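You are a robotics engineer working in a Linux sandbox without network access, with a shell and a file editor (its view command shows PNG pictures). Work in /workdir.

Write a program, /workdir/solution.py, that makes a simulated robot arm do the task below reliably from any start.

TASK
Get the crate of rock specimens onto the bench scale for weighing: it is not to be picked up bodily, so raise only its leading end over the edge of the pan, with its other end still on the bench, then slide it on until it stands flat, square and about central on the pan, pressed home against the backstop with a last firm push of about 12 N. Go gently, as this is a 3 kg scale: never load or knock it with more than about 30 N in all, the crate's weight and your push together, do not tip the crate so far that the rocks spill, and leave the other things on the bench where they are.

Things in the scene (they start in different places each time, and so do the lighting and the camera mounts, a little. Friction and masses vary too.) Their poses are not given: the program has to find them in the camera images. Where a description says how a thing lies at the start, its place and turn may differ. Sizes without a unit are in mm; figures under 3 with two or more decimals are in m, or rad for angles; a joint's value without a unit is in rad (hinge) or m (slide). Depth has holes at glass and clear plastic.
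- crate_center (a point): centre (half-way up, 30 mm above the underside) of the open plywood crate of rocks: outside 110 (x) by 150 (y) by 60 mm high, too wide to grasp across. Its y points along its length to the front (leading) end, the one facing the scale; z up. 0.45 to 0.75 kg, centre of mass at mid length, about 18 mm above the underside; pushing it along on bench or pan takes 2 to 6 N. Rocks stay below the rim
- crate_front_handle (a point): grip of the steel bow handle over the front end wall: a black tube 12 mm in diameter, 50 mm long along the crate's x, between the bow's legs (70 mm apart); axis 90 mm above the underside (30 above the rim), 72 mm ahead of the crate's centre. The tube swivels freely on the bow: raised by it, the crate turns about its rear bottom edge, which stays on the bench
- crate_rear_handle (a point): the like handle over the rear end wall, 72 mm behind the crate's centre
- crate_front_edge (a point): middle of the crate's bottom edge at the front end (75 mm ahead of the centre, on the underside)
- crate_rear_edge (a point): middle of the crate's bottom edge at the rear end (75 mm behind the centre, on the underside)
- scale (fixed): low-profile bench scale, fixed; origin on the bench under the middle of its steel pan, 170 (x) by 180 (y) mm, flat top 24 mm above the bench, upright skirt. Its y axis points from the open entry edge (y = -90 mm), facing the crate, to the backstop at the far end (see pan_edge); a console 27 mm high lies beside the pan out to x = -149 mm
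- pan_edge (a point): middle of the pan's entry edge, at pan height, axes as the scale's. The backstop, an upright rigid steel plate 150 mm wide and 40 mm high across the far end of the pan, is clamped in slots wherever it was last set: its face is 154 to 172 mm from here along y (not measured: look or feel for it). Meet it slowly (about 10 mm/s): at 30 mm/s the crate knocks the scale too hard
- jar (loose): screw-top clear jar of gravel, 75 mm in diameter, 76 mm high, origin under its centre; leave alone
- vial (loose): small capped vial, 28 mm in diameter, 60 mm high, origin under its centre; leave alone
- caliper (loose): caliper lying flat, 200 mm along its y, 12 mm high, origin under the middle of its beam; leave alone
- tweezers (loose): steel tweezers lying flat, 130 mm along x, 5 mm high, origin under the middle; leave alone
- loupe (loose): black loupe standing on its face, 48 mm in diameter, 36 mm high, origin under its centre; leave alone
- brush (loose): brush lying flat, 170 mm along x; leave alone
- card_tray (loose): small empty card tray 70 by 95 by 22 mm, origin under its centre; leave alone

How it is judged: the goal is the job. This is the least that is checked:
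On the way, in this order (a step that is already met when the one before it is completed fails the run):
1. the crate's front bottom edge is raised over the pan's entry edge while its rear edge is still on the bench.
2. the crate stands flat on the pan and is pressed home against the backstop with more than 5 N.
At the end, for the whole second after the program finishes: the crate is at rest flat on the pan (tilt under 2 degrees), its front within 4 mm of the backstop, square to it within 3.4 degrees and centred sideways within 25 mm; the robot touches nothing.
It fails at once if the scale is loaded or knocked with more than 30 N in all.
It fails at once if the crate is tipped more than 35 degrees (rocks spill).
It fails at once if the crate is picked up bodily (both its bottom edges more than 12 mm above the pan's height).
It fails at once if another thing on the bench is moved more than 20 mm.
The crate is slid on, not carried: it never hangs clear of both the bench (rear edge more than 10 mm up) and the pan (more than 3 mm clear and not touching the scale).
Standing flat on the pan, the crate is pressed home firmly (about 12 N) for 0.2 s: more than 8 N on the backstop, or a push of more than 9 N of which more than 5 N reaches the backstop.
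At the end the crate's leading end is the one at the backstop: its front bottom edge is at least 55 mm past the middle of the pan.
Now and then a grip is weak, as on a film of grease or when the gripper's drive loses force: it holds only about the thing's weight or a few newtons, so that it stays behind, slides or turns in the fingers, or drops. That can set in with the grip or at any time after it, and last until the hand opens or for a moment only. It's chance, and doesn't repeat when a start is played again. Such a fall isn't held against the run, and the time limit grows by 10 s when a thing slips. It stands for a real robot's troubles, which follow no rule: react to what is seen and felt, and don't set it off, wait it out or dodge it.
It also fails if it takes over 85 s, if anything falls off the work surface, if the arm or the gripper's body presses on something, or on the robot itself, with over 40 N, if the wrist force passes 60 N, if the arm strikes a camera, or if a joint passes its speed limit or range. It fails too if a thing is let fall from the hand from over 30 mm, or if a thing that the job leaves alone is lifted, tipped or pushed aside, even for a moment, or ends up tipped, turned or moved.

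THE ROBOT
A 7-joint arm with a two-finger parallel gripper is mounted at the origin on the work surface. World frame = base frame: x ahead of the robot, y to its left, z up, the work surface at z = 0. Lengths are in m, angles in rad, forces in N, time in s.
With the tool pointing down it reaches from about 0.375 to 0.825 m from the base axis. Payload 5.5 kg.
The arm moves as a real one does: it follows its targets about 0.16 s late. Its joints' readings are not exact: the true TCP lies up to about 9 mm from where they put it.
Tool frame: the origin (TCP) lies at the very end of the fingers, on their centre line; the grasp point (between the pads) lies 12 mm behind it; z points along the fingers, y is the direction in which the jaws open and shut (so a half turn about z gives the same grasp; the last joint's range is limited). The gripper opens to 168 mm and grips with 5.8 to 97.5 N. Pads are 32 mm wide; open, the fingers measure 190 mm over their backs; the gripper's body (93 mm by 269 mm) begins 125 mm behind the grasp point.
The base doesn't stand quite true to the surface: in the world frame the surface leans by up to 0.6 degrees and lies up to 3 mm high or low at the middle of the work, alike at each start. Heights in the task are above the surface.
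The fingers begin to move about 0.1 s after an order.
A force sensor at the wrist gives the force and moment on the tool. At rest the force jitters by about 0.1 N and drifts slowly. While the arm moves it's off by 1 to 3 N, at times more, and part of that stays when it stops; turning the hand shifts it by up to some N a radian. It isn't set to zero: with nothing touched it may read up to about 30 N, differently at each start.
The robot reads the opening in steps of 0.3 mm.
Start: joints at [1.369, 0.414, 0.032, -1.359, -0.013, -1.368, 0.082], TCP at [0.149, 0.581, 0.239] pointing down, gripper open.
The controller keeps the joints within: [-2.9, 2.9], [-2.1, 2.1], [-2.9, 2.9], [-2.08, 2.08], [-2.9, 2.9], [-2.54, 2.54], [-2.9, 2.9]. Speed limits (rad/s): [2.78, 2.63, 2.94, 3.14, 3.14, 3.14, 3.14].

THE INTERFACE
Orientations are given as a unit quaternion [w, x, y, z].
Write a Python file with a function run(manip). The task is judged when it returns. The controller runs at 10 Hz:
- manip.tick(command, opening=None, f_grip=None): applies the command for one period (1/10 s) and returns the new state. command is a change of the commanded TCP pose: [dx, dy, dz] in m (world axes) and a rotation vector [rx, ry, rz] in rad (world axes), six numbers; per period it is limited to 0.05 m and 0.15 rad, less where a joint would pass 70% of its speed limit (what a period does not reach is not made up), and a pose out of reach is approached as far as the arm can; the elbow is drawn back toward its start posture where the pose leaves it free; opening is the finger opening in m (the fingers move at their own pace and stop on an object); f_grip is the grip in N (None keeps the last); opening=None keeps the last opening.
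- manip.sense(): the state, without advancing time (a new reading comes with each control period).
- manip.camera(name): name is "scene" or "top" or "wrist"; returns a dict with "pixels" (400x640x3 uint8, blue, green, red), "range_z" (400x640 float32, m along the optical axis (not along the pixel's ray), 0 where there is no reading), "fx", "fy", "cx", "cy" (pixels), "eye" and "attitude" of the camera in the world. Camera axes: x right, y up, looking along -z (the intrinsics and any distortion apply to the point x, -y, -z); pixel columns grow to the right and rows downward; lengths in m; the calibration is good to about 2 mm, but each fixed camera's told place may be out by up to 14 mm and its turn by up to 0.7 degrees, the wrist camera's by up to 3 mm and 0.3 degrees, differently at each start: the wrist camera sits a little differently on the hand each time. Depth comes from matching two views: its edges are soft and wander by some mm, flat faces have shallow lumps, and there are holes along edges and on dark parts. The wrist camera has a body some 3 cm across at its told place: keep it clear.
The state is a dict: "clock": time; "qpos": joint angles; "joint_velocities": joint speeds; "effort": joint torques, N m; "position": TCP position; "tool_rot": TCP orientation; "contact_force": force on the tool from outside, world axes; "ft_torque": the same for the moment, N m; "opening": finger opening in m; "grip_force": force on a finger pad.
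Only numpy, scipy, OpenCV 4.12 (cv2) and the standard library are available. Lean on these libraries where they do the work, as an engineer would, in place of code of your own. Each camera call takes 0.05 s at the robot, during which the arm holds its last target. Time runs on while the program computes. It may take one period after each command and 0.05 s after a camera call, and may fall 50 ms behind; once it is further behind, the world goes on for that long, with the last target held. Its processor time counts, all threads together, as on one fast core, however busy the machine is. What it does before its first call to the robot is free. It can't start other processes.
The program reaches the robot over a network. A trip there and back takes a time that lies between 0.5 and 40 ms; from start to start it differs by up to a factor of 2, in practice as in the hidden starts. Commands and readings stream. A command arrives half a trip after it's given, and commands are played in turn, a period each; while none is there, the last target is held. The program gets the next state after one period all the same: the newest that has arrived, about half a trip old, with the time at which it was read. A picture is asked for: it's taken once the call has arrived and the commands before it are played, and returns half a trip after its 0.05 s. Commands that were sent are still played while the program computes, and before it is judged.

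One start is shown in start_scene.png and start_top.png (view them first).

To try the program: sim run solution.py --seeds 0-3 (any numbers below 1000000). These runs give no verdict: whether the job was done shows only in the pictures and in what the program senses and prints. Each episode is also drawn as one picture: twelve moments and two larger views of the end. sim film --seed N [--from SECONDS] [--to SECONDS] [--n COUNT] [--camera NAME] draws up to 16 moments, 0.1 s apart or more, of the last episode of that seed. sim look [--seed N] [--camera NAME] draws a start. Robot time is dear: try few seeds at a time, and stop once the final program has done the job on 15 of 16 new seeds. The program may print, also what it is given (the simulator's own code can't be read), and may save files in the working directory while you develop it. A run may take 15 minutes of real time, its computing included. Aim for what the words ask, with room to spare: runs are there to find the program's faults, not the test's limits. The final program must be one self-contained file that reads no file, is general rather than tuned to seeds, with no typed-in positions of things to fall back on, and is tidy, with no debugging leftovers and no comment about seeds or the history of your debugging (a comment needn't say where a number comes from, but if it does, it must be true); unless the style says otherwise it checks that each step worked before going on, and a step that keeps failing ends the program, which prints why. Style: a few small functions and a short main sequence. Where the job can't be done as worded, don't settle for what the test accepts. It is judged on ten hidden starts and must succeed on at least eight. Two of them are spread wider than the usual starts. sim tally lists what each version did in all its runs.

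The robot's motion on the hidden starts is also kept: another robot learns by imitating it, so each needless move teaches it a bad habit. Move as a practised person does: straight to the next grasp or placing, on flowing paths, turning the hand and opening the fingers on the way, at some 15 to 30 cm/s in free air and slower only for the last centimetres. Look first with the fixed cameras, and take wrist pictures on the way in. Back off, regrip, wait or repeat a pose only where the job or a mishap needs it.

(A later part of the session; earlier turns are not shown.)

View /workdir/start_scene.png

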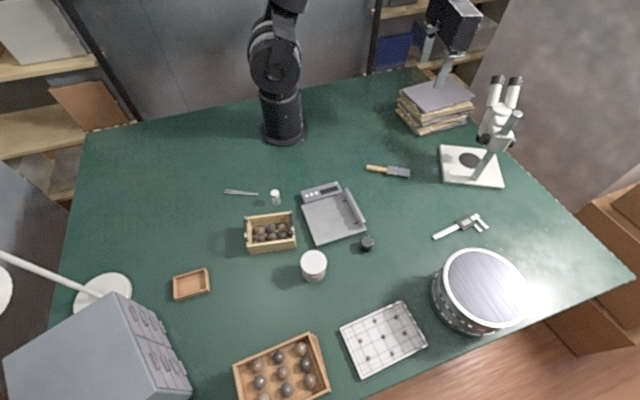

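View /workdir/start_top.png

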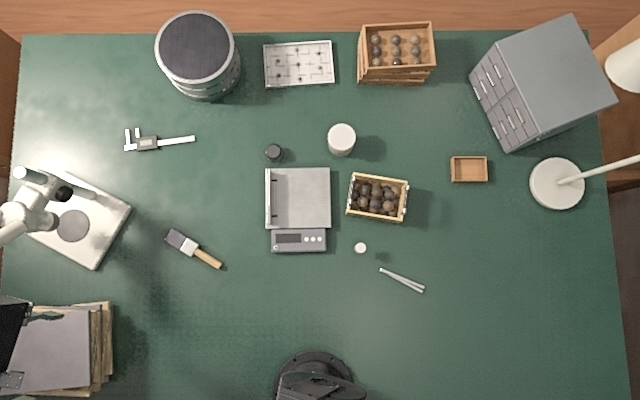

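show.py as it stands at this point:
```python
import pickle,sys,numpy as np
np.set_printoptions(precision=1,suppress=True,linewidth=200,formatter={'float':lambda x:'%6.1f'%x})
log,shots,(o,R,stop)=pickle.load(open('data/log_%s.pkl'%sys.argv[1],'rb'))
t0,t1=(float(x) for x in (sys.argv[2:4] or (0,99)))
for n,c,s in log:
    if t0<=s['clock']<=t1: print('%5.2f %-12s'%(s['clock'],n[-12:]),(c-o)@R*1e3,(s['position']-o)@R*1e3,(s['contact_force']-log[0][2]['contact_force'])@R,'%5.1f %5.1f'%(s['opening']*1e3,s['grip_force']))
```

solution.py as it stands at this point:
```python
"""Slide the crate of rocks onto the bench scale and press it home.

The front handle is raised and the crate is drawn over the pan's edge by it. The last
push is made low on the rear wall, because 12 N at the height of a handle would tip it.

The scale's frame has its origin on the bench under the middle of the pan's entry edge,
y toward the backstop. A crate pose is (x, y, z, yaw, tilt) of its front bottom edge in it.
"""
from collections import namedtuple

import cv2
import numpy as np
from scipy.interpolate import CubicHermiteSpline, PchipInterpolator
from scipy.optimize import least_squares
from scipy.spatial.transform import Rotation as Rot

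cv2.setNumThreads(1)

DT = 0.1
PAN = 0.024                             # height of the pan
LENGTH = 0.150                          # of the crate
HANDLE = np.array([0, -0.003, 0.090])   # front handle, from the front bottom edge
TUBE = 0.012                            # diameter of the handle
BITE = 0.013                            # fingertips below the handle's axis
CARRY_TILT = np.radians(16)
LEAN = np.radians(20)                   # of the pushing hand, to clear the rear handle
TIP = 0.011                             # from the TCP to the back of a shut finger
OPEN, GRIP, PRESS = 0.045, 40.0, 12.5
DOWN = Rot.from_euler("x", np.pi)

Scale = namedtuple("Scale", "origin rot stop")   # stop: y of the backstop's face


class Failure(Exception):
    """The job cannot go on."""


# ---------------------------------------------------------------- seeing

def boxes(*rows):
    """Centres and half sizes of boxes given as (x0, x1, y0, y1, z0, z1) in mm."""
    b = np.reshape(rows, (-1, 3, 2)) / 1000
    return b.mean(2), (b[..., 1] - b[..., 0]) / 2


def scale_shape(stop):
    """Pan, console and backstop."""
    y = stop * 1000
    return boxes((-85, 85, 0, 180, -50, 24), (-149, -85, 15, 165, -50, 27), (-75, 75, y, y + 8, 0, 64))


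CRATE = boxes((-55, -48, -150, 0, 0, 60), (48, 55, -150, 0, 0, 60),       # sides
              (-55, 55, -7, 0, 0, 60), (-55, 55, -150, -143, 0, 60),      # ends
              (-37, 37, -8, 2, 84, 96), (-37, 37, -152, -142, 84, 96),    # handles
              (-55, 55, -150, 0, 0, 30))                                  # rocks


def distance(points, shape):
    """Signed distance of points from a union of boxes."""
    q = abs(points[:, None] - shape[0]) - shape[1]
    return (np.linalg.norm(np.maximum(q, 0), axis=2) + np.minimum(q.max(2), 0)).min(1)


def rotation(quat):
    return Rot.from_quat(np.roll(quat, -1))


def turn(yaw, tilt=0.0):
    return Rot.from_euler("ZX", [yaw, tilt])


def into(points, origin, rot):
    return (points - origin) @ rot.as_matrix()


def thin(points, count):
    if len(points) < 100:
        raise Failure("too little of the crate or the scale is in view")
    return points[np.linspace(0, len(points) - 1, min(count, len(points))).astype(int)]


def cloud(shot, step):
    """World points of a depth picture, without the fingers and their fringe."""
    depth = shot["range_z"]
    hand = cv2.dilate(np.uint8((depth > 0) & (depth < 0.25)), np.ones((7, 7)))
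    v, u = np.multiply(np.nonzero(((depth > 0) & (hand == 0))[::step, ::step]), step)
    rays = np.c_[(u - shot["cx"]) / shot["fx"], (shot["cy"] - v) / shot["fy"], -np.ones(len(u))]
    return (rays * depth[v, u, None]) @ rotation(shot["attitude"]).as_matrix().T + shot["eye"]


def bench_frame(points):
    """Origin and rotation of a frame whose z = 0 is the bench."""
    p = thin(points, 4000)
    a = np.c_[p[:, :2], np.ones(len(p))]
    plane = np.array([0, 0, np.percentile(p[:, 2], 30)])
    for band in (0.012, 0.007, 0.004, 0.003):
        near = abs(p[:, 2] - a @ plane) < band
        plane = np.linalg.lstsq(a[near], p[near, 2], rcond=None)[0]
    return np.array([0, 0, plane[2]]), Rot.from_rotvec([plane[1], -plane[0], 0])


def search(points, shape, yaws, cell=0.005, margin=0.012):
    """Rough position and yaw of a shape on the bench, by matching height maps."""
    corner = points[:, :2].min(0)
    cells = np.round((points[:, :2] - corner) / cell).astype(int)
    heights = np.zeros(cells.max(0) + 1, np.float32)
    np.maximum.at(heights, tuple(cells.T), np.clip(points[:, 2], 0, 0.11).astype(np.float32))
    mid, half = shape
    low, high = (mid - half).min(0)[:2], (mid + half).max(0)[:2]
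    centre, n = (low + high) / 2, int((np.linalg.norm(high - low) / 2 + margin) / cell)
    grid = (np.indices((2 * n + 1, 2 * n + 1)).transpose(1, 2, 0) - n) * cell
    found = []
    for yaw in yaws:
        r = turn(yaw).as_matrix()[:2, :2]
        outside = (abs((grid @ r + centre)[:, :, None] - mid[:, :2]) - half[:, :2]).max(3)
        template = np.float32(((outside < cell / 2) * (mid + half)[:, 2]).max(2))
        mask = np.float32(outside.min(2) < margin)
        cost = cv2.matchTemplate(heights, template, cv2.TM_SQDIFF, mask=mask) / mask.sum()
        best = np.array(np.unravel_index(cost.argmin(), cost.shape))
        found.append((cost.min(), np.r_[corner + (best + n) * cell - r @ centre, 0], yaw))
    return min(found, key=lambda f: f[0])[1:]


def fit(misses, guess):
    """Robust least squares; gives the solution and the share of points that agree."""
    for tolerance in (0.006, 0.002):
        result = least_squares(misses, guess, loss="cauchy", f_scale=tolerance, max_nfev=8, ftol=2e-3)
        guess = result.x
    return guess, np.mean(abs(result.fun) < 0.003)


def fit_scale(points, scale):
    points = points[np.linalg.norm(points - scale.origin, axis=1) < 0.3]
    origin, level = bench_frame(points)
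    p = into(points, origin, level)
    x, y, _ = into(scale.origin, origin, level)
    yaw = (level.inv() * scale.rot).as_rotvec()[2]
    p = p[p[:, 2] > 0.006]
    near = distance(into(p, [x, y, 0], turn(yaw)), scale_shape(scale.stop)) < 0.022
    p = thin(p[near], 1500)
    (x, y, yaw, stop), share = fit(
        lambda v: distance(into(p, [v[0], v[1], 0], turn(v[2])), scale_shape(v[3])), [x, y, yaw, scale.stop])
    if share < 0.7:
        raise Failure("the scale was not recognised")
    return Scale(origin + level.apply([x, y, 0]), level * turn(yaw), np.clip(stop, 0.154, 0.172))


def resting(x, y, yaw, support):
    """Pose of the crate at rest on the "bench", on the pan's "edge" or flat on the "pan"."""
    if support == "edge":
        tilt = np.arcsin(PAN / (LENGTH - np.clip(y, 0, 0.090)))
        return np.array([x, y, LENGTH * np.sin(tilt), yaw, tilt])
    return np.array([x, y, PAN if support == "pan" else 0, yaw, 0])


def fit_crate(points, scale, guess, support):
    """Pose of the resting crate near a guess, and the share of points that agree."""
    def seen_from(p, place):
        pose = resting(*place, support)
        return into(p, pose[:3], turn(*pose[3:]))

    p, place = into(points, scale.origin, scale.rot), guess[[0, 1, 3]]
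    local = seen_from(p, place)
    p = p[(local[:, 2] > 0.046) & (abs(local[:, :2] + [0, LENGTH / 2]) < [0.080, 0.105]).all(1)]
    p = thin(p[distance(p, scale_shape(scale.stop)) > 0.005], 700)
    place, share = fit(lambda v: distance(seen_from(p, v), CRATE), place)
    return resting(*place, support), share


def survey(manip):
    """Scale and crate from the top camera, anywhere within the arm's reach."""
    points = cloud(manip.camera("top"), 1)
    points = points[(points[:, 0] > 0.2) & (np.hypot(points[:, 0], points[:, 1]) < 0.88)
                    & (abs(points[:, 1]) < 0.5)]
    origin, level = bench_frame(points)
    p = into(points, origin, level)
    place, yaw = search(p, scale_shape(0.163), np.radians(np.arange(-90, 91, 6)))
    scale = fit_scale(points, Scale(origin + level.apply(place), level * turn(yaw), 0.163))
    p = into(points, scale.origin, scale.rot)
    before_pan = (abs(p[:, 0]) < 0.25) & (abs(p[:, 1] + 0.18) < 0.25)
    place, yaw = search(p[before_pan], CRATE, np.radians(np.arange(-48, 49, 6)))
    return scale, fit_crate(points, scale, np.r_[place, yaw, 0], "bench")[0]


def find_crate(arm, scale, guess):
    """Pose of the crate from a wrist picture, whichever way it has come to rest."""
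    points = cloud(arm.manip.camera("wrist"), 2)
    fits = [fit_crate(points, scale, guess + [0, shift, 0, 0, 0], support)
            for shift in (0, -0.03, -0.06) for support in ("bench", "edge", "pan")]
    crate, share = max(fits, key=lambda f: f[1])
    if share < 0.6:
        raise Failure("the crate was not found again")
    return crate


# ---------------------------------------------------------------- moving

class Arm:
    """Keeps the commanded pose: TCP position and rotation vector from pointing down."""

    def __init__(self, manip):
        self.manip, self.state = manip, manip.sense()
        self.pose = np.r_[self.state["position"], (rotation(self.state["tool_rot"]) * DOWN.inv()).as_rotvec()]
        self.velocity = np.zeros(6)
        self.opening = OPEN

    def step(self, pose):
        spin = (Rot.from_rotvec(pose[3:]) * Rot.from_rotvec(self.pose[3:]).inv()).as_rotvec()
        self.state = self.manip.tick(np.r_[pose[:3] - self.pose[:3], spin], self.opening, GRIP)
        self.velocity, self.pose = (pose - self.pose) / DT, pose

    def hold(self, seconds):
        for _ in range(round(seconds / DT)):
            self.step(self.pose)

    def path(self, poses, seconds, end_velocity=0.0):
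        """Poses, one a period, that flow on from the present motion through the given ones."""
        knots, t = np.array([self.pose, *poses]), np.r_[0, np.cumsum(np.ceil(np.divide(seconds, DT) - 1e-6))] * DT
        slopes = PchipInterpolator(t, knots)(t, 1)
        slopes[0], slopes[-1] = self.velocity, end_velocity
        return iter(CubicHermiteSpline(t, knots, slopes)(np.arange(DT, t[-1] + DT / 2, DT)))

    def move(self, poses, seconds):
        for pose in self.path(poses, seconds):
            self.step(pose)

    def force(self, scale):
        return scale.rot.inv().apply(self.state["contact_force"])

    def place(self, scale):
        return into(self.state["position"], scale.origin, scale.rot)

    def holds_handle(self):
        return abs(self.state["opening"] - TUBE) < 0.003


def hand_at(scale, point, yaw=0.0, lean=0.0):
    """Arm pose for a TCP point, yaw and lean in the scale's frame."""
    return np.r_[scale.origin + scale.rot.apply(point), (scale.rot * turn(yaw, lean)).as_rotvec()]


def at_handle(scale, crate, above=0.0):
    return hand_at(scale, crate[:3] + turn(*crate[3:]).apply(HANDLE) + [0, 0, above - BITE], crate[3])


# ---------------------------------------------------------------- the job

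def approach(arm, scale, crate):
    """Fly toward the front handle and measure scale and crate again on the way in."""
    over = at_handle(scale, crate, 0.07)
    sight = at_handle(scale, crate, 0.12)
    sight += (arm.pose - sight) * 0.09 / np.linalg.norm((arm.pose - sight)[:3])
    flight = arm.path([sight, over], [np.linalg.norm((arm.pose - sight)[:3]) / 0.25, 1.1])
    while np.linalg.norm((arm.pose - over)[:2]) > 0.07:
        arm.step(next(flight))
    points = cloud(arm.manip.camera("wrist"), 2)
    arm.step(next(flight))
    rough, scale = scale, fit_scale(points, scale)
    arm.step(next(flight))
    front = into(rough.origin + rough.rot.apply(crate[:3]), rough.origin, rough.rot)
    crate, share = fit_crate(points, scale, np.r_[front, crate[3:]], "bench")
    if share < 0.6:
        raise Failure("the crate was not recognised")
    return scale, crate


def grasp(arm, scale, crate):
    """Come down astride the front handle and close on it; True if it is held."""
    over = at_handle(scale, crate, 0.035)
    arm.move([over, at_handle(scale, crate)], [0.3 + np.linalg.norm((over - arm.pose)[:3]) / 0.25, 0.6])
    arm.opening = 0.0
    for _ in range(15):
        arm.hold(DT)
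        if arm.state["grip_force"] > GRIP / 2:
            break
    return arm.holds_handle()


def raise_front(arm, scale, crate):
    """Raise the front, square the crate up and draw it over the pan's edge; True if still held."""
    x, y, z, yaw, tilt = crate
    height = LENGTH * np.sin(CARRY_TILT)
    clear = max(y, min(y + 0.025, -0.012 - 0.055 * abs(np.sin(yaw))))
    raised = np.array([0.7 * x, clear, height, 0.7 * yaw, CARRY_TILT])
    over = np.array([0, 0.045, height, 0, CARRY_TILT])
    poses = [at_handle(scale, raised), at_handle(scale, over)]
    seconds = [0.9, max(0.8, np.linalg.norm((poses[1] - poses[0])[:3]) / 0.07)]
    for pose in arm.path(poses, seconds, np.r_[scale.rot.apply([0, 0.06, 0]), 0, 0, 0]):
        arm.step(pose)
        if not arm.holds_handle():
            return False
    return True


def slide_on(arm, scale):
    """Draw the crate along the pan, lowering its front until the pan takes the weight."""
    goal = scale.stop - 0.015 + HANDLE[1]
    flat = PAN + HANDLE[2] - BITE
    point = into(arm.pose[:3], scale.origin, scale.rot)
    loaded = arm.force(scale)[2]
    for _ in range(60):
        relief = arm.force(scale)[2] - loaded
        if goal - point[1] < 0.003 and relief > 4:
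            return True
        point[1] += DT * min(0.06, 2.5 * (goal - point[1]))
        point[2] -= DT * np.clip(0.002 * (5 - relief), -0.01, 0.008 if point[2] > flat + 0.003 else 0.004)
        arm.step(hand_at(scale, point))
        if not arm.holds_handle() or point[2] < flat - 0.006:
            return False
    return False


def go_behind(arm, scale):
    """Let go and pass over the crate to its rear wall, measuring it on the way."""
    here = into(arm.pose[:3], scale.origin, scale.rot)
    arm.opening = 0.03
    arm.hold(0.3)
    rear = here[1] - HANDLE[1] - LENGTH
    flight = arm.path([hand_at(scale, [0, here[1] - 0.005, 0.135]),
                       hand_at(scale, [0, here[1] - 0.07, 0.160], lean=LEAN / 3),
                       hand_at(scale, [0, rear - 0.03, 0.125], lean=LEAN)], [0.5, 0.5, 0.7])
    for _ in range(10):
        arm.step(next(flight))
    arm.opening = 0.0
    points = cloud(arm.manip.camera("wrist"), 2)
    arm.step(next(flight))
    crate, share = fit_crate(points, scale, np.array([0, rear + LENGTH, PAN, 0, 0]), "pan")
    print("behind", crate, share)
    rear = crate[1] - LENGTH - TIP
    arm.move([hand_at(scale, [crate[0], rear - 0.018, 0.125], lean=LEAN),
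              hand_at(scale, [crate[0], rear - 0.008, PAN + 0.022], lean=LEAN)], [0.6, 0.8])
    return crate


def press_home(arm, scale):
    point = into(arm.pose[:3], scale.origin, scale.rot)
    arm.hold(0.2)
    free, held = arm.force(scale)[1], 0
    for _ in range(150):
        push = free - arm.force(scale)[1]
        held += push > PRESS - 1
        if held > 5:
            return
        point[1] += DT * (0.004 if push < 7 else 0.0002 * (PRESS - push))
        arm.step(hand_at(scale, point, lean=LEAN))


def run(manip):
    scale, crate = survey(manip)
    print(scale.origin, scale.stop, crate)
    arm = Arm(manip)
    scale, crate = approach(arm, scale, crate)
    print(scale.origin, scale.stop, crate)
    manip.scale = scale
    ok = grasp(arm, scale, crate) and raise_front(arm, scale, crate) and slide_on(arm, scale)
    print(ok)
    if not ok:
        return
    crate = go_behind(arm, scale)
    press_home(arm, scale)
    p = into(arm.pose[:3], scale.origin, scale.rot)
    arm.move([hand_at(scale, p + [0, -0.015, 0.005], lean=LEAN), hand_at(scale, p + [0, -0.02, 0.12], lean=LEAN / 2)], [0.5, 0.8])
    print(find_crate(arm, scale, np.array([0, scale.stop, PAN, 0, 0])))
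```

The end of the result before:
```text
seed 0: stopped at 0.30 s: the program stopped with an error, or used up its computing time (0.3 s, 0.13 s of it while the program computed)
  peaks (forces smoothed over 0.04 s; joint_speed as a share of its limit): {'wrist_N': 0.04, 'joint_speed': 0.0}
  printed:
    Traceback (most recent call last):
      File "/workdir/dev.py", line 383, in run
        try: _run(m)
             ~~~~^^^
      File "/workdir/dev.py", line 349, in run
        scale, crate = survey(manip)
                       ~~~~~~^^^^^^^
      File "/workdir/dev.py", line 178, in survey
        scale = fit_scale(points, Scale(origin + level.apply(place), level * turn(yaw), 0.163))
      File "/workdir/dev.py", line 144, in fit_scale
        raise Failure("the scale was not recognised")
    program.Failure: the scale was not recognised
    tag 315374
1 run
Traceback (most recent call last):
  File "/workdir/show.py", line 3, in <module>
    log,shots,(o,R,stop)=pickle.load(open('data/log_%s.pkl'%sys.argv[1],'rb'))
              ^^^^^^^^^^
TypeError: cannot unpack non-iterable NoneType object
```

```bash
cd /workdir; python3 - <<'E'
s=open('solution.py').read()
a=s.index('def fit_scale'); b=s.index('def resting')
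s=s[:a]+'''def find_scale(points, yaws):
    """Rough frame of the scale."""
    origin, level = bench_frame(points)
    place, yaw = search(into(points, origin, level), scale_shape(MID_STOP), yaws)
    return Scale(origin + level.apply(place), level * turn(yaw), MID_STOP)


def fit_scale(points, rough):
    """Exact frame of the scale and place of its backstop."""
    p = into(points, rough.origin, rough.rot)
    p = thin(p[(p[:, 2] > 0.006) & (p[:, 2] < 0.07) & (abs(p[:, :2] - [-0.03, 0.09]) < [0.13, 0.102]).all(1)], 1500)
    (x, y, yaw, stop), share = fit(
        lambda v: distance(into(p, [v[0], v[1], 0], turn(v[2])), scale_shape(v[3])), [0, 0, 0, rough.stop])
    if share < 0.7:
        raise Failure("the scale was not recognised")
    return Scale(rough.origin + rough.rot.apply([x, y, 0]), rough.rot * turn(yaw), np.clip(stop, 0.154, 0.172))


'''+s[b:]
a=s.index('    origin, level = bench_frame(points)\n    p = into(points, origin, level)\n    place'); b=s.index('    p = into(points, scale.origin, scale.rot)\n    before')
s=s[:a]+'    scale = find_scale(points, np.radians(np.arange(-90, 91, 5)))\n'+s[b:]
s=s.replace('''np.arange(-48, 49, 6)))
    return scale, fit_crate(points, scale, np.r_[place, yaw, 0], "bench")[0]''','''np.arange(-45, 46, 5)))
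    return scale, np.r_[place, yaw, 0]''')
s=s.replace('''    rough, scale = scale, fit_scale(points, scale)
    arm.step(next(flight))
    front = into(rough.origin + rough.rot.apply(crate[:3]), rough.origin, rough.rot)
    crate, share = fit_crate(points, scale, np.r_[front, crate[3:]], "bench")
''','''    points = points[np.linalg.norm(points - scale.origin, axis=1) < 0.33]
    scale = fit_scale(points, find_scale(points, [scale.rot.as_rotvec()[2]]))
    arm.step(next(flight))
    crate, share = fit_crate(points, scale, crate, "bench")
''')
s=s.replace('LENGTH = 0.150 ','MID_STOP = 0.163                        # middle of the backstop\'s range\nLENGTH = 0.150 ')
open('solution.py','w').write(s)
E
cat > v6.py <<'E'
from solution import *
import pickle,glob,time
np.set_printoptions(suppress=True,linewidth=200,precision=1)
class M:
    def __init__(s,c):s.c=c
    def camera(s,n):return s.c
for f in sorted(glob.glob('data/cap*')):
    t=time.time();sc,cr=survey(M(pickle.load(open(f,'rb'))['top']));print(sc.origin*1e3,sc.rot.as_rotvec()*57.3,cr*[1e3,1e3,1e3,57.3,57.3],time.time()-t)
for f in sorted(glob.glob('data/fly*')):
  top,out,a,b=pickle.load(open(f,'rb'));s0,c0=survey(M(top));print(s0.origin*1e3,s0.rot.as_rotvec()*57.3,c0*[1e3,1e3,1e3,57.3,57.3])
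  for c,_,_ in out:
    t=time.time();p=cloud(c,2);t1=time.time()
    p=p[np.linalg.norm(p-s0.origin,axis=1)<.33];sc=fit_scale(p,find_scale(p,[s0.rot.as_rotvec()[2]]));t2=time.time()
    cr,sh=fit_crate(p,sc,c0,'bench');t3=time.time()
    print(sc.origin*1e3,sc.rot.as_rotvec()*57.3,round(sc.stop*1e3,1),cr*[1e3,1e3,1e3,57.3,57.3],round(sh,2),np.diff([t,t1,t2,t3])*1e3)
E
OMP_NUM_THREADS=1 python3 v6.py
```

```text
[610.9  -9.2  11.5] [ -0.   -0.1 -10. ] [ 16.5 -50.3   0.   -5.    0. ] 0.24555706977844238
[587.1  -3.1  -7. ] [ 0.4  0.3 10. ] [-15. -65.   0.   0.   0.] 0.2088642120361328
[590.9 -54.2   3.3] [ -0.1   0.3 -10. ] [  8.5 -40.3   0.    5.    0. ] 0.1934065818786621
[562.   50.    1.9] [-0.6  0.3  0. ] [ -8.4 -65.3   0.   -5.    0. ] 0.17110633850097656
[519.  -17.4 -12.9] [-0.1  0.2 -5. ] [-12.  -71.1   0.  -10.    0. ] 0.17612934112548828
[519.    2.6 -22.8] [-0.   0.3 -5. ] [  3.  -76.1   0.  -10.    0. ] 0.2203371524810791
[587.1  -3.1  -7. ] [ 0.4  0.3 10. ] [-15. -65.   0.   0.   0.]
[602.9 -19.1   2.4] [-0.1 -0.5  9. ] 163.6 [ -8.8 -65.3   0.   -2.5   0. ] 0.88 [ 2.1 24.3 17.3]
[602.1 -20.3   2.4] [-0.3 -0.5  8.6] 163.3 [ -7.5 -65.9   0.   -2.3   0. ] 0.88 [ 2.1 23.9 17.7]
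[602.  -19.2   2.1] [-0.4 -0.5  8.8] 161.2 [ -9.4 -68.    0.   -2.1   0. ] 0.88 [ 2.  26.  17.3]
[622.2 -16.5   2.2] [-0.5 -0.5  9.1] 161.9 [-29.  -67.8   0.   -2.5   0. ] 0.91 [ 2.  36.8 16.4]
[623.3 -15.9   2.1] [-0.5 -0.5  8.7] 161.3 [-30.3 -68.1   0.   -2.    0. ] 0.89 [ 2.1 34.7 20.7]
[629.6 -15.2   2.2] [-0.5 -0.5  8.7] 161.9 [-36.6 -67.6   0.   -2.3   0. ] 0.9 [ 2.  43.7 21. ]
[610.9  -9.2  11.5] [ -0.   -0.1 -10. ] [ 16.5 -50.3   0.   -5.    0. ]
[607.1 -10.5   2.8] [-0.2 -0.6 -8.5] 162.4 [ 20.5 -53.2   0.  -10.4   0. ] 0.87 [ 2.1 23.8 17.6]
[606.9  -9.8   2.4] [-0.4 -0.6 -8.3] 159.9 [ 20.3 -55.1   0.  -10.3   0. ] 0.88 [ 2.1 23.2 19.1]
[606.8 -10.2   1.8] [-0.5 -0.6 -8.1] 159.8 [ 18.3 -55.    0.   -9.9   0. ] 0.88 [ 2.  25.6 20.2]
[606.4 -10.7   1.5] [-0.5 -0.7 -8.3] 160.3 [ 18.8 -54.3   0.   -9.7   0. ] 0.89 [ 2.1 25.2 21. ]
[606.4 -10.9   1.4] [-0.5 -0.7 -8.2] 160.5 [ 19.9 -54.2   0.  -10.2   0. ] 0.91 [ 2.2 32.  20.9]
[658.3 -18.1   2. ] [-0.5 -0.7 -7.9] 160.9 [-26.5 -54.7   0.  -12.6   0. ] 0.63 [ 2.1 23.9 17.8]
[590.9 -54.2   3.3] [ -0.1   0.3 -10. ] [  8.5 -40.3   0.    5.    0. ]
[586.7 -50.8   2.5] [ 0.1 -0.5 -9.6] 158.8 [ 12.6 -42.6   0.    5.2   0. ] 0.87 [ 2.8 35.8 23.7]
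[585.9 -49.6   2.9] [-0.1 -0.6 -9.5] 155.4 [ 12.7 -39.2   0.    5.2   0. ] 0.8 [ 3.5 26.2 24.2]
[585.7 -50.7   2.9] [-0.2 -0.6 -9.4] 155.4 [ 12.2 -45.3   0.    5.1   0. ] 0.89 [ 2.4 37.5 26.9]
[592.3 -50.7   2.9] [-0.2 -0.6 -9.6] 154.5 [  6.  -46.7   0.    5.4   0. ] 0.9 [ 2.2 43.6 18.7]
[631.9 -57.4   3.3] [-0.2 -0.6 -9.3] 154.8 [-33.  -45.8   0.    4.5   0. ] 0.81 [ 2.1 36.5 19.5]
[672.8 -35.5   3.5] [-0.2 -0.6 -9.7] 154.0 [ 29.5 -34.6   0.    5.4   0. ] 0.13 [ 2.  43.5 14.3]
```

```bash
cd /workdir; python3 - <<'E'
s=open('solution.py').read()
a=s.index('def fit(misses'); b=s.index('def find_scale')
s=s[:a]+'''def fit(misses, guess, nudges=(0,)):
    """Robust least squares, coarse then fine; gives the solution and the share of points that agree."""
    def solve(start, tolerance):
        return least_squares(misses, start, loss="cauchy", f_scale=tolerance, max_nfev=8, ftol=2e-3)

    coarse = solve(guess, 0.006).x
    best = min((solve(coarse + nudge, 0.002) for nudge in nudges), key=lambda result: result.cost)
    return best.x, np.mean(abs(best.fun) < 0.003)


'''+s[b:]
s=s.replace('''    heights = np.zeros(cells.max(0) + 1, np.float32)
''','''    heights, seen = np.zeros((2, *cells.max(0) + 1), np.float32)
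    seen[tuple(cells.T)] = 1
''')
s=s.replace('''        cost = cv2.matchTemplate(heights, template, cv2.TM_SQDIFF, mask=mask) / mask.sum()
''','''        terms = ((heights ** 2 + (1 - seen) * 0.012 ** 2, mask), (-2 * heights, template), (seen, template ** 2))
        cost = sum(cv2.matchTemplate(image, kernel, cv2.TM_CCORR) for image, kernel in terms) / mask.sum()
''')
s=s.replace('''    (x, y, yaw, stop), share = fit(''','''    top = thin(p[(p[:, 2] > 0.05) & (p[:, 1] > 0.13)], 500, 10)
    (x, y, yaw, stop), share = fit(''').replace('[0, 0, 0, rough.stop])','\n        [0, 0, 0, np.median(top[:, 1]) - 0.003])').replace('scale_shape(v[3])), \n','scale_shape(v[3])),\n')
s=s.replace('''def thin(points, count):
    if len(points) < 100:''','''def thin(points, count, least=100):
    if len(points) < least:''')
s=s.replace('''    place, share = fit(lambda v: distance(seen_from(p, v), CRATE), place)''','''    either_face = [[0, dy, 0] for dy in (0, -0.006, 0.006)]   # a thin wall's two faces look alike
    place, share = fit(lambda v: distance(seen_from(p, v), CRATE), place, either_face)''')
open('solution.py','w').write(s)
E
OMP_NUM_THREADS=1 python3 v6.py
```

```text
[610.9  -9.2  11.5] [ -0.   -0.1 -10. ] [ 16.5 -50.3   0.   -5.    0. ] 0.12864017486572266
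[587.1  -3.1  -7. ] [ 0.4  0.3 10. ] [-15. -65.   0.   0.   0.] 0.12229585647583008
[590.9 -54.2   3.3] [ -0.1   0.3 -10. ] [  8.5 -45.3   0.    5.    0. ] 0.12775659561157227
[562.   50.    1.9] [-0.6  0.3  0. ] [ -8.4 -65.3   0.   -5.    0. ] 0.12269163131713867
[519.  -12.4 -13. ] [-0.1  0.2 -5. ] [-12.  -76.1   0.  -10.    0. ] 0.12417221069335938
[519.    2.6 -22.8] [-0.   0.3 -5. ] [  3.  -71.1   0.  -10.    0. ] 0.12172651290893555
[587.1  -3.1  -7. ] [ 0.4  0.3 10. ] [-15. -65.   0.   0.   0.]
[602.9 -19.1   2.4] [-0.1 -0.5  9. ] 163.6 [ -8.8 -65.3   0.   -2.5   0. ] 0.88 [ 2.  27.6 33.3]
[601.8 -19.6   2.4] [-0.3 -0.5  8.6] 162.5 [ -7.4 -66.7   0.   -2.3   0. ] 0.88 [ 2.2 24.7 33. ]
[602.  -19.2   2.1] [-0.4 -0.5  8.8] 161.2 [ -9.3 -68.    0.   -2.1   0. ] 0.89 [ 2.2 27.6 34.9]
[611.  -18.    2.1] [-0.5 -0.5  8.8] 161.5 [-17.3 -68.2   0.   -2.3   0. ] 0.91 [ 2.1 39.9 34.6]
[623.3 -15.9   2.1] [-0.5 -0.5  8.7] 161.3 [-30.4 -68.1   0.   -2.    0. ] 0.88 [ 2.3 36.1 35.4]
[628.  -15.4   2.2] [-0.5 -0.5  8.8] 161.9 [-35.3 -67.7   0.   -2.3   0. ] 0.92 [ 2.  45.3 28.1]
[610.9  -9.2  11.5] [ -0.   -0.1 -10. ] [ 16.5 -50.3   0.   -5.    0. ]
[607.1 -10.4   2.8] [-0.2 -0.6 -8.5] 162.3 [ 20.5 -53.3   0.  -10.4   0. ] 0.87 [ 2.5 25.8 32.2]
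[606.9 -10.6   2.4] [-0.4 -0.6 -8.2] 160.7 [ 20.1 -54.4   0.  -10.5   0. ] 0.88 [ 2.1 24.1 36.3]
[606.8 -10.2   1.8] [-0.5 -0.6 -8.1] 159.8 [ 18.3 -55.    0.   -9.9   0. ] 0.88 [ 2.1 25.7 35.1]
[606.6 -10.7   1.5] [-0.5 -0.7 -8.2] 160.3 [ 18.6 -54.3   0.   -9.8   0. ] 0.89 [ 2.1 26.8 39.7]
[606.4 -10.8   1.4] [-0.5 -0.7 -8.2] 160.6 [ 19.9 -54.2   0.  -10.2   0. ] 0.91 [ 2.1 29.7 33.2]
[638.7 -15.    1.8] [-0.5 -0.7 -8.1] 160.5 [-12.8 -54.5   0.  -10.1   0. ] 0.8 [ 2.1 25.  37.3]
[590.9 -54.2   3.3] [ -0.1   0.3 -10. ] [  8.5 -45.3   0.    5.    0. ]
[586.7 -50.8   2.5] [ 0.1 -0.5 -9.6] 158.8 [  8.4 -43.    0.    5.2   0. ] 0.83 [ 2.9 25.5 28. ]
[587.  -49.    2.9] [-0.1 -0.6 -9.4] 154.7 [ 12.1 -46.2   0.    5.1   0. ] 0.88 [ 2.1 23.9 36.4]
[585.9 -50.3   2.9] [-0.2 -0.6 -9.3] 155.0 [ 12.  -45.8   0.    4.9   0. ] 0.89 [ 2.  32.  31.8]
[586.5 -46.7   2.8] [-0.2 -0.6 -9.6] 154.0 [ 12.3 -49.6   0.    5.4   0. ] 0.9 [ 2.1 44.  37. ]
[631.9 -46.8   3.2] [-0.2 -0.6 -9.2] 154.0 [-31.6 -56.4   0.    4.7   0. ] 0.81 [ 2.2 33.  41.8]
[642.2 -36.    3.2] [-0.2 -0.6 -9.3] 154.0 [-36.8 -68.2   0.    3.8   0. ] 0.71 [ 2.1 43.  42.3]
```

```bash
cd /workdir; python3 - <<'E'
s=open('solution.py').read()
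s=s.replace('''    corner = points[:, :2].min(0)
''','''    corner = points[:, :2].min(0) - 20 * cell
''').replace('np.zeros((2, *cells.max(0) + 1)','np.zeros((2, *cells.max(0) + 20)')
s=s.replace('either_face = [[0, dy, 0] for dy in (0, -0.006, 0.006)]   #','either_face = 0.005 * np.array([[0, 0, 0], [1, 1, 0], [1, -1, 0], [-1, 1, 0], [-1, -1, 0]])   #')
open('solution.py','w').write(s)
E
OMP_NUM_THREADS=1 python3 v6.py;  cat solution.py harness.py > dev.py; sim run dev.py --seeds 0; python3 show.py 315374
```

```text
[610.9  -9.2  11.5] [ -0.   -0.1 -10. ] [ 16.5 -50.3   0.   -5.    0. ] 0.13244104385375977
[587.1  -3.1  -7. ] [ 0.4  0.3 10. ] [ 248.  -353.6    0.   -35.     0. ] 0.12482643127441406
[590.9 -54.2   3.3] [ -0.1   0.3 -10. ] [ 288.2 -367.5    0.   -40.     0. ] 0.12529349327087402
[562.   50.    1.9] [-0.6  0.3  0. ] [ -8.4 -65.3   0.   -5.    0. ] 0.1290595531463623
[519.  -12.4 -13. ] [-0.1  0.2 -5. ] [-12.  -76.1   0.  -10.    0. ] 0.13159537315368652
[519.    2.6 -22.8] [-0.   0.3 -5. ] [  3.  -71.1   0.  -10.    0. ] 0.12740278244018555
[587.1  -3.1  -7. ] [ 0.4  0.3 10. ] [ 248.  -353.6    0.   -35.     0. ]
seed 0: stopped at 5.33 s: the program stopped with an error, or used up its computing time (5.33 s, 0.17 s of it while the program computed)
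  peaks (forces smoothed over 0.04 s; joint_speed as a share of its limit): {'wrist_N': 3.69, 'joint_speed': 0.69}
  printed:
    Traceback (most recent call last):
      File "/workdir/dev.py", line 390, in run
        try: _run(m)
             ~~~~^^^
      File "/workdir/dev.py", line 359, in run
        scale, crate = approach(arm, scale, crate)
                       ~~~~~~~~^^^^^^^^^^^^^^^^^^^
      File "/workdir/dev.py", line 266, in approach
        scale = fit_scale(points, find_scale(points, [scale.rot.as_rotvec()[2]]))
      File "/workdir/dev.py", line 147, in fit_scale
        p = thin(p[(p[:, 2] > 0.006) & (p[:, 2] < 0.07) & (abs(p[:, :2] - [-0.03, 0.09]) < [0.13, 0.102]).all(1)], 1500)
      File "/workdir/dev.py", line 79, in thin
        raise Failure("too little of the crate or the scale is in view")
    program.Failure: too little of the crate or the scale is in view
    [ 0.5909 -0.0542  0.0033] 0.163 [ 0.2882 -0.3675  0.     -0.6981  0.    ]
    tag 315374
seed 0 drawn, picture: /workdir/pics/film_11_0.png
1 run
 0.33 approach     [-545.5  547.2  232.8] [-546.4  548.2  232.8] [   0.0    0.0    0.0] 167.7   0.0
 0.43 approach     [-542.8  544.2  232.7] [-546.4  548.3  233.3] [   0.0   -0.1   -0.1] 160.2   0.0
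 0.53 approach     [-538.3  539.3  232.7] [-546.1  547.8  234.5] [  -0.7    1.1    0.0] 140.3   0.0
 0.63 approach     [-532.3  532.6  232.6] [-543.2  544.1  234.2] [  -0.9    0.9   -0.1] 118.7   0.0
 0.73 approach     [-524.6  524.2  232.5] [-537.6  538.0  233.6] [  -0.5    0.1   -0.2]  96.9   0.0
 0.83 approach     [-515.5  514.1  232.3] [-530.4  530.6  233.3] [  -0.8    0.0    0.4]  75.0   0.0
 0.93 approach     [-504.9  502.5  232.1] [-522.1  521.8  233.2] [  -0.2    0.2   -0.6]  53.2   0.0
 1.03 approach     [-493.0  489.4  231.9] [-512.5  511.4  233.0] [   0.0    0.8    0.6]  45.9   0.0
 1.13 approach     [-479.9  474.9  231.7] [-501.5  499.4  232.8] [   0.3    0.9   -0.1]  45.1   0.0
 1.23 approach     [-465.5  459.1  231.4] [-489.3  486.1  232.6] [   0.2    0.5   -0.1]  45.1   0.0
 1.33 approach     [-450.0  442.0  231.1] [-475.9  471.3  232.4] [  -0.3    0.3   -0.1]  45.1   0.0
 1.43 approach     [-433.5  423.8  230.8] [-461.2  455.3  232.1] [   0.9   -0.3   -0.0]  45.1   0.0
 1.53 approach     [-415.9  404.4  230.4] [-445.4  438.1  231.8] [   0.1    0.5   -0.2]  45.1   0.0
 1.63 approach     [-397.5  384.1  230.0] [-428.6  419.7  231.5] [   1.2    0.0    0.9]  45.1   0.0
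 1.73 approach     [-378.3  362.9  229.6] [-410.9  400.3  231.2] [   1.9    0.7    0.1]  45.1   0.0
 1.83 approach     [-358.2  340.9  229.1] [-392.2  379.9  230.8] [   1.3    0.1    0.1]  45.1   0.0
 1.93 approach     [-337.6  318.1  228.7] [-372.8  358.6  230.3] [   2.4    0.1    0.5]  45.1   0.0
 2.03 approach     [-316.3  294.6  228.1] [-352.7  336.4  229.9] [   2.6    0.1    0.3]  45.1   0.0
 2.13 approach     [-294.4  270.6  227.6] [-332.0  313.6  229.5] [   1.8   -0.3    0.6]  45.1   0.0
 2.23 approach     [-272.1  246.0  227.0] [-310.7  290.1  229.0] [   2.1   -0.2    0.3]  45.1   0.0
 2.33 approach     [-249.5  221.0  226.4] [-288.9  266.2  228.7] [   2.7    0.4   -0.2]  45.1   0.0
 2.43 approach     [-226.5  195.7  225.7] [-267.2  241.1  228.8] [   3.4   -0.4    0.1]  45.1   0.0
 2.53 approach     [-203.3  170.1  225.1] [-246.2  214.9  227.5] [   1.0   -2.0    0.2]  45.1   0.0
 2.63 approach     [-179.9  144.3  224.4] [-223.4  189.8  226.8] [   3.3   -1.7    0.2]  45.1   0.0
 2.73 approach     [-156.4  118.5  223.6] [-199.8  164.7  226.2] [   3.9   -0.9   -1.1]  45.1   0.0
 2.83 approach     [-132.9   92.6  222.8] [-175.5  139.6  225.6] [   3.5   -1.1    0.1]  45.1   0.0
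 2.93 approach     [-109.5   66.8  222.0] [-150.9  114.1  225.0] [   4.0   -1.4    0.4]  45.1   0.0
 3.03 approach     [ -86.2   41.1  221.2] [-127.5   88.0  224.3] [   4.4   -2.8    1.5]  45.1   0.0
 3.13 approach     [ -63.1   15.6  220.3] [-104.1   61.7  223.7] [   3.9   -2.2    0.1]  45.1   0.0
 3.23 approach     [ -40.3   -9.5  219.4] [ -80.9   33.6  223.4] [   4.8   -3.7   -0.3]  45.1   0.0
 3.33 approach     [ -17.9  -34.3  218.4] [ -58.1    6.9  222.9] [   4.6   -3.9   -0.3]  45.1   0.0
 3.43 approach     [   4.1  -58.5  217.4] [ -35.5  -18.1  222.2] [   4.0   -3.3    0.9]  45.1   0.0
 3.53 approach     [  25.7  -82.3  216.4] [ -13.3  -42.9  221.4] [   5.0   -3.5   -1.1]  45.1   0.0
 3.63 approach     [  46.6 -105.3  215.3] [   8.4  -67.4  220.6] [   3.8   -4.3   -1.0]  45.1   0.0
 3.73 approach     [  66.9 -127.7  214.2] [  29.6  -91.2  219.7] [   4.4   -4.3    0.3]  45.1   0.0
 3.83 approach     [  86.4 -149.3  213.1] [  50.4 -113.7  218.7] [   5.0   -4.9    0.6]  45.1   0.0
 3.93 approach     [ 105.2 -170.0  211.9] [  70.7 -134.7  217.6] [   3.8   -4.2   -0.6]  45.1   0.0
 4.03 approach     [ 123.1 -189.7  210.7] [  90.0 -156.3  216.6] [   3.8   -5.0    0.7]  45.1   0.0
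 4.13 approach     [ 140.0 -208.4  209.4] [ 108.6 -176.9  215.6] [   4.8   -6.9   -0.0]  45.1   0.0
 4.23 approach     [ 155.9 -226.0  208.1] [ 126.3 -196.4  214.5] [   4.4   -6.4    0.5]  45.1   0.0
 4.33 approach     [ 170.8 -242.3  206.8] [ 143.2 -214.9  213.5] [   4.1   -5.8    0.1]  45.1   0.0
 4.43 approach     [ 184.4 -257.4  205.5] [ 159.0 -232.2  212.5] [   3.9   -5.8    0.1]  45.1   0.0
 4.53 approach     [ 196.8 -271.1  204.0] [ 173.8 -248.3  211.9] [   4.5   -5.3   -0.6]  45.1   0.0
 4.63 approach     [ 207.9 -283.4  202.6] [ 187.7 -263.6  212.2] [   4.8   -5.6   -0.2]  45.1   0.0
 4.73 approach     [ 217.6 -294.1  201.1] [ 200.0 -279.1  211.4] [   5.9   -6.0    4.3]  45.1   0.0
 4.83 approach     [ 225.9 -303.2  199.6] [ 204.2 -291.1  197.7] [   5.7   -7.2   -0.4]  45.1   0.0
 4.93 approach     [ 233.5 -311.6  197.1] [ 199.9 -297.7  184.2] [   4.2   -6.0   -1.1]  45.1   0.0
 5.03 approach     [ 241.1 -320.1  192.9] [ 197.1 -303.6  178.4] [   4.0   -6.8   -0.1]  45.1   0.0
 5.22 approach     [ 248.8 -328.5  187.5] [ 199.2 -306.3  171.6] [   5.7   -3.8    0.4]  45.1   0.0
Traceback (most recent call last):
  File "/workdir/v6.py", line 14, in <module>
    cr,sh=fit_crate(p,sc,c0,'bench');t3=time.time()
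          ~~~~~~~~~^^^^^^^^^^^^^^^^^
  File "/workdir/solution.py", line 174, in fit_crate
    p = thin(p[distance(p, scale_shape(scale.stop)) > 0.005], 700)
  File "/workdir/solution.py", line 79, in thin
    raise Failure("too little of the crate or the scale is in view")
solution.Failure: too little of the crate or the scale is in view
```

```bash
cd /workdir; python3 - <<'E'
s=open('solution.py').read()
s=s.replace('''terms = ((heights ** 2 + (1 - seen) * 0.012 ** 2, mask), (-2 * heights, template), (seen, template ** 2))''','''terms = ((heights ** 2, mask), (-2 * heights, template), ((1 + seen) / 2, template ** 2))''')
s=s.replace('''        terms = ((h''','''        # Squared difference in height; a part of the shape that is not seen counts half.
        terms = ((h''')
open('solution.py','w').write(s)
E
OMP_NUM_THREADS=1 python3 v6.py
```

```text
[610.9  -9.2  11.5] [ -0.   -0.1 -10. ] [ 16.5 -50.3   0.   -5.    0. ] 0.1354694366455078
[587.1  -3.1  -7. ] [ 0.4  0.3 10. ] [-15. -65.   0.   0.   0.] 0.1253209114074707
[590.9 -54.2   3.3] [ -0.1   0.3 -10. ] [  8.5 -40.3   0.    5.    0. ] 0.12505197525024414
[562.   50.    1.9] [-0.6  0.3  0. ] [ -8.4 -65.3   0.   -5.    0. ] 0.12725186347961426
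[519.  -12.4 -13. ] [-0.1  0.2 -5. ] [-12.  -76.1   0.  -10.    0. ] 0.1244809627532959
[519.    2.6 -22.8] [-0.   0.3 -5. ] [  3.  -71.1   0.  -10.    0. ] 0.12298798561096191
[587.1  -3.1  -7. ] [ 0.4  0.3 10. ] [-15. -65.   0.   0.   0.]
[602.9 -19.1   2.4] [-0.1 -0.5  9. ] 163.6 [ -8.8 -65.3   0.   -2.5   0. ] 0.88 [ 1.9 24.  65.4]
[602.1 -20.3   2.4] [-0.3 -0.5  8.6] 163.3 [ -7.5 -65.9   0.   -2.3   0. ] 0.88 [ 2.  23.2 62.3]
[602.2 -19.2   2.1] [-0.4 -0.5  8.9] 161.2 [ -9.6 -68.    0.   -2.1   0. ] 0.89 [ 1.9 23.1 74. ]
[602.3 -19.5   2. ] [-0.5 -0.5  8.8] 161.7 [ -8.5 -68.    0.   -2.3   0. ] 0.91 [ 2.  23.1 77.7]
[602.  -19.6   2. ] [-0.5 -0.5  8.8] 161.7 [ -9.1 -67.7   0.   -2.5   0. ] 0.89 [ 2.  23.1 53.7]
[602.9 -19.2   1.9] [-0.5 -0.5  8.6] 161.8 [ -9.5 -67.8   0.   -2.3   0. ] 0.9 [ 2.  27.7 69.7]
[610.9  -9.2  11.5] [ -0.   -0.1 -10. ] [ 16.5 -50.3   0.   -5.    0. ]
[607.1 -10.4   2.8] [-0.2 -0.6 -8.5] 162.3 [ 20.5 -53.3   0.  -10.4   0. ] 0.87 [ 2.1 20.9 55.8]
[606.9  -9.8   2.4] [-0.4 -0.6 -8.3] 159.9 [ 20.3 -55.1   0.  -10.3   0. ] 0.88 [ 2.3 24.7 75.2]
[606.8 -10.2   1.8] [-0.5 -0.6 -8.1] 159.8 [ 18.4 -55.    0.  -10.    0. ] 0.88 [ 2.3 29.9 59.8]
[606.6 -10.7   1.5] [-0.5 -0.7 -8.2] 160.3 [ 18.6 -54.3   0.   -9.8   0. ] 0.89 [ 2.2 24.2 66. ]
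[606.5 -10.9   1.4] [-0.5 -0.7 -8.3] 160.7 [ 19.9 -54.1   0.  -10.2   0. ] 0.91 [ 2.6 29.5 54.8]
[606.7 -10.2   1.4] [-0.5 -0.7 -8.2] 160.3 [ 19.5 -54.7   0.  -10.1   0. ] 0.91 [ 2.1 27.3 81.9]
[590.9 -54.2   3.3] [ -0.1   0.3 -10. ] [  8.5 -40.3   0.    5.    0. ]
[586.7 -50.8   2.5] [ 0.1 -0.5 -9.6] 158.8 [ 12.6 -42.6   0.    5.2   0. ] 0.87 [ 2.1 29.9 64.8]
[585.9 -49.6   2.9] [-0.1 -0.6 -9.5] 155.4 [ 13.1 -45.5   0.    5.1   0. ] 0.89 [ 2.1 24.3 68.4]
[585.7 -50.7   2.9] [-0.2 -0.6 -9.4] 155.5 [ 12.3 -45.3   0.    5.    0. ] 0.88 [ 2.2 25.7 67.4]
[585.7 -49.6   2.8] [-0.2 -0.6 -9.6] 154.5 [ 12.6 -46.7   0.    5.4   0. ] 0.9 [ 2.  23.5 62.4]
[586.2 -50.    2.8] [-0.2 -0.6 -9.4] 154.8 [ 12.2 -46.1   0.    5.    0. ] 0.89 [ 2.1 24.  55.4]
[586.  -50.3   2.7] [-0.2 -0.6 -9.5] 155.0 [ 12.2 -45.6   0.    5.3   0. ] 0.91 [ 2.1 22.2 70. ]
```

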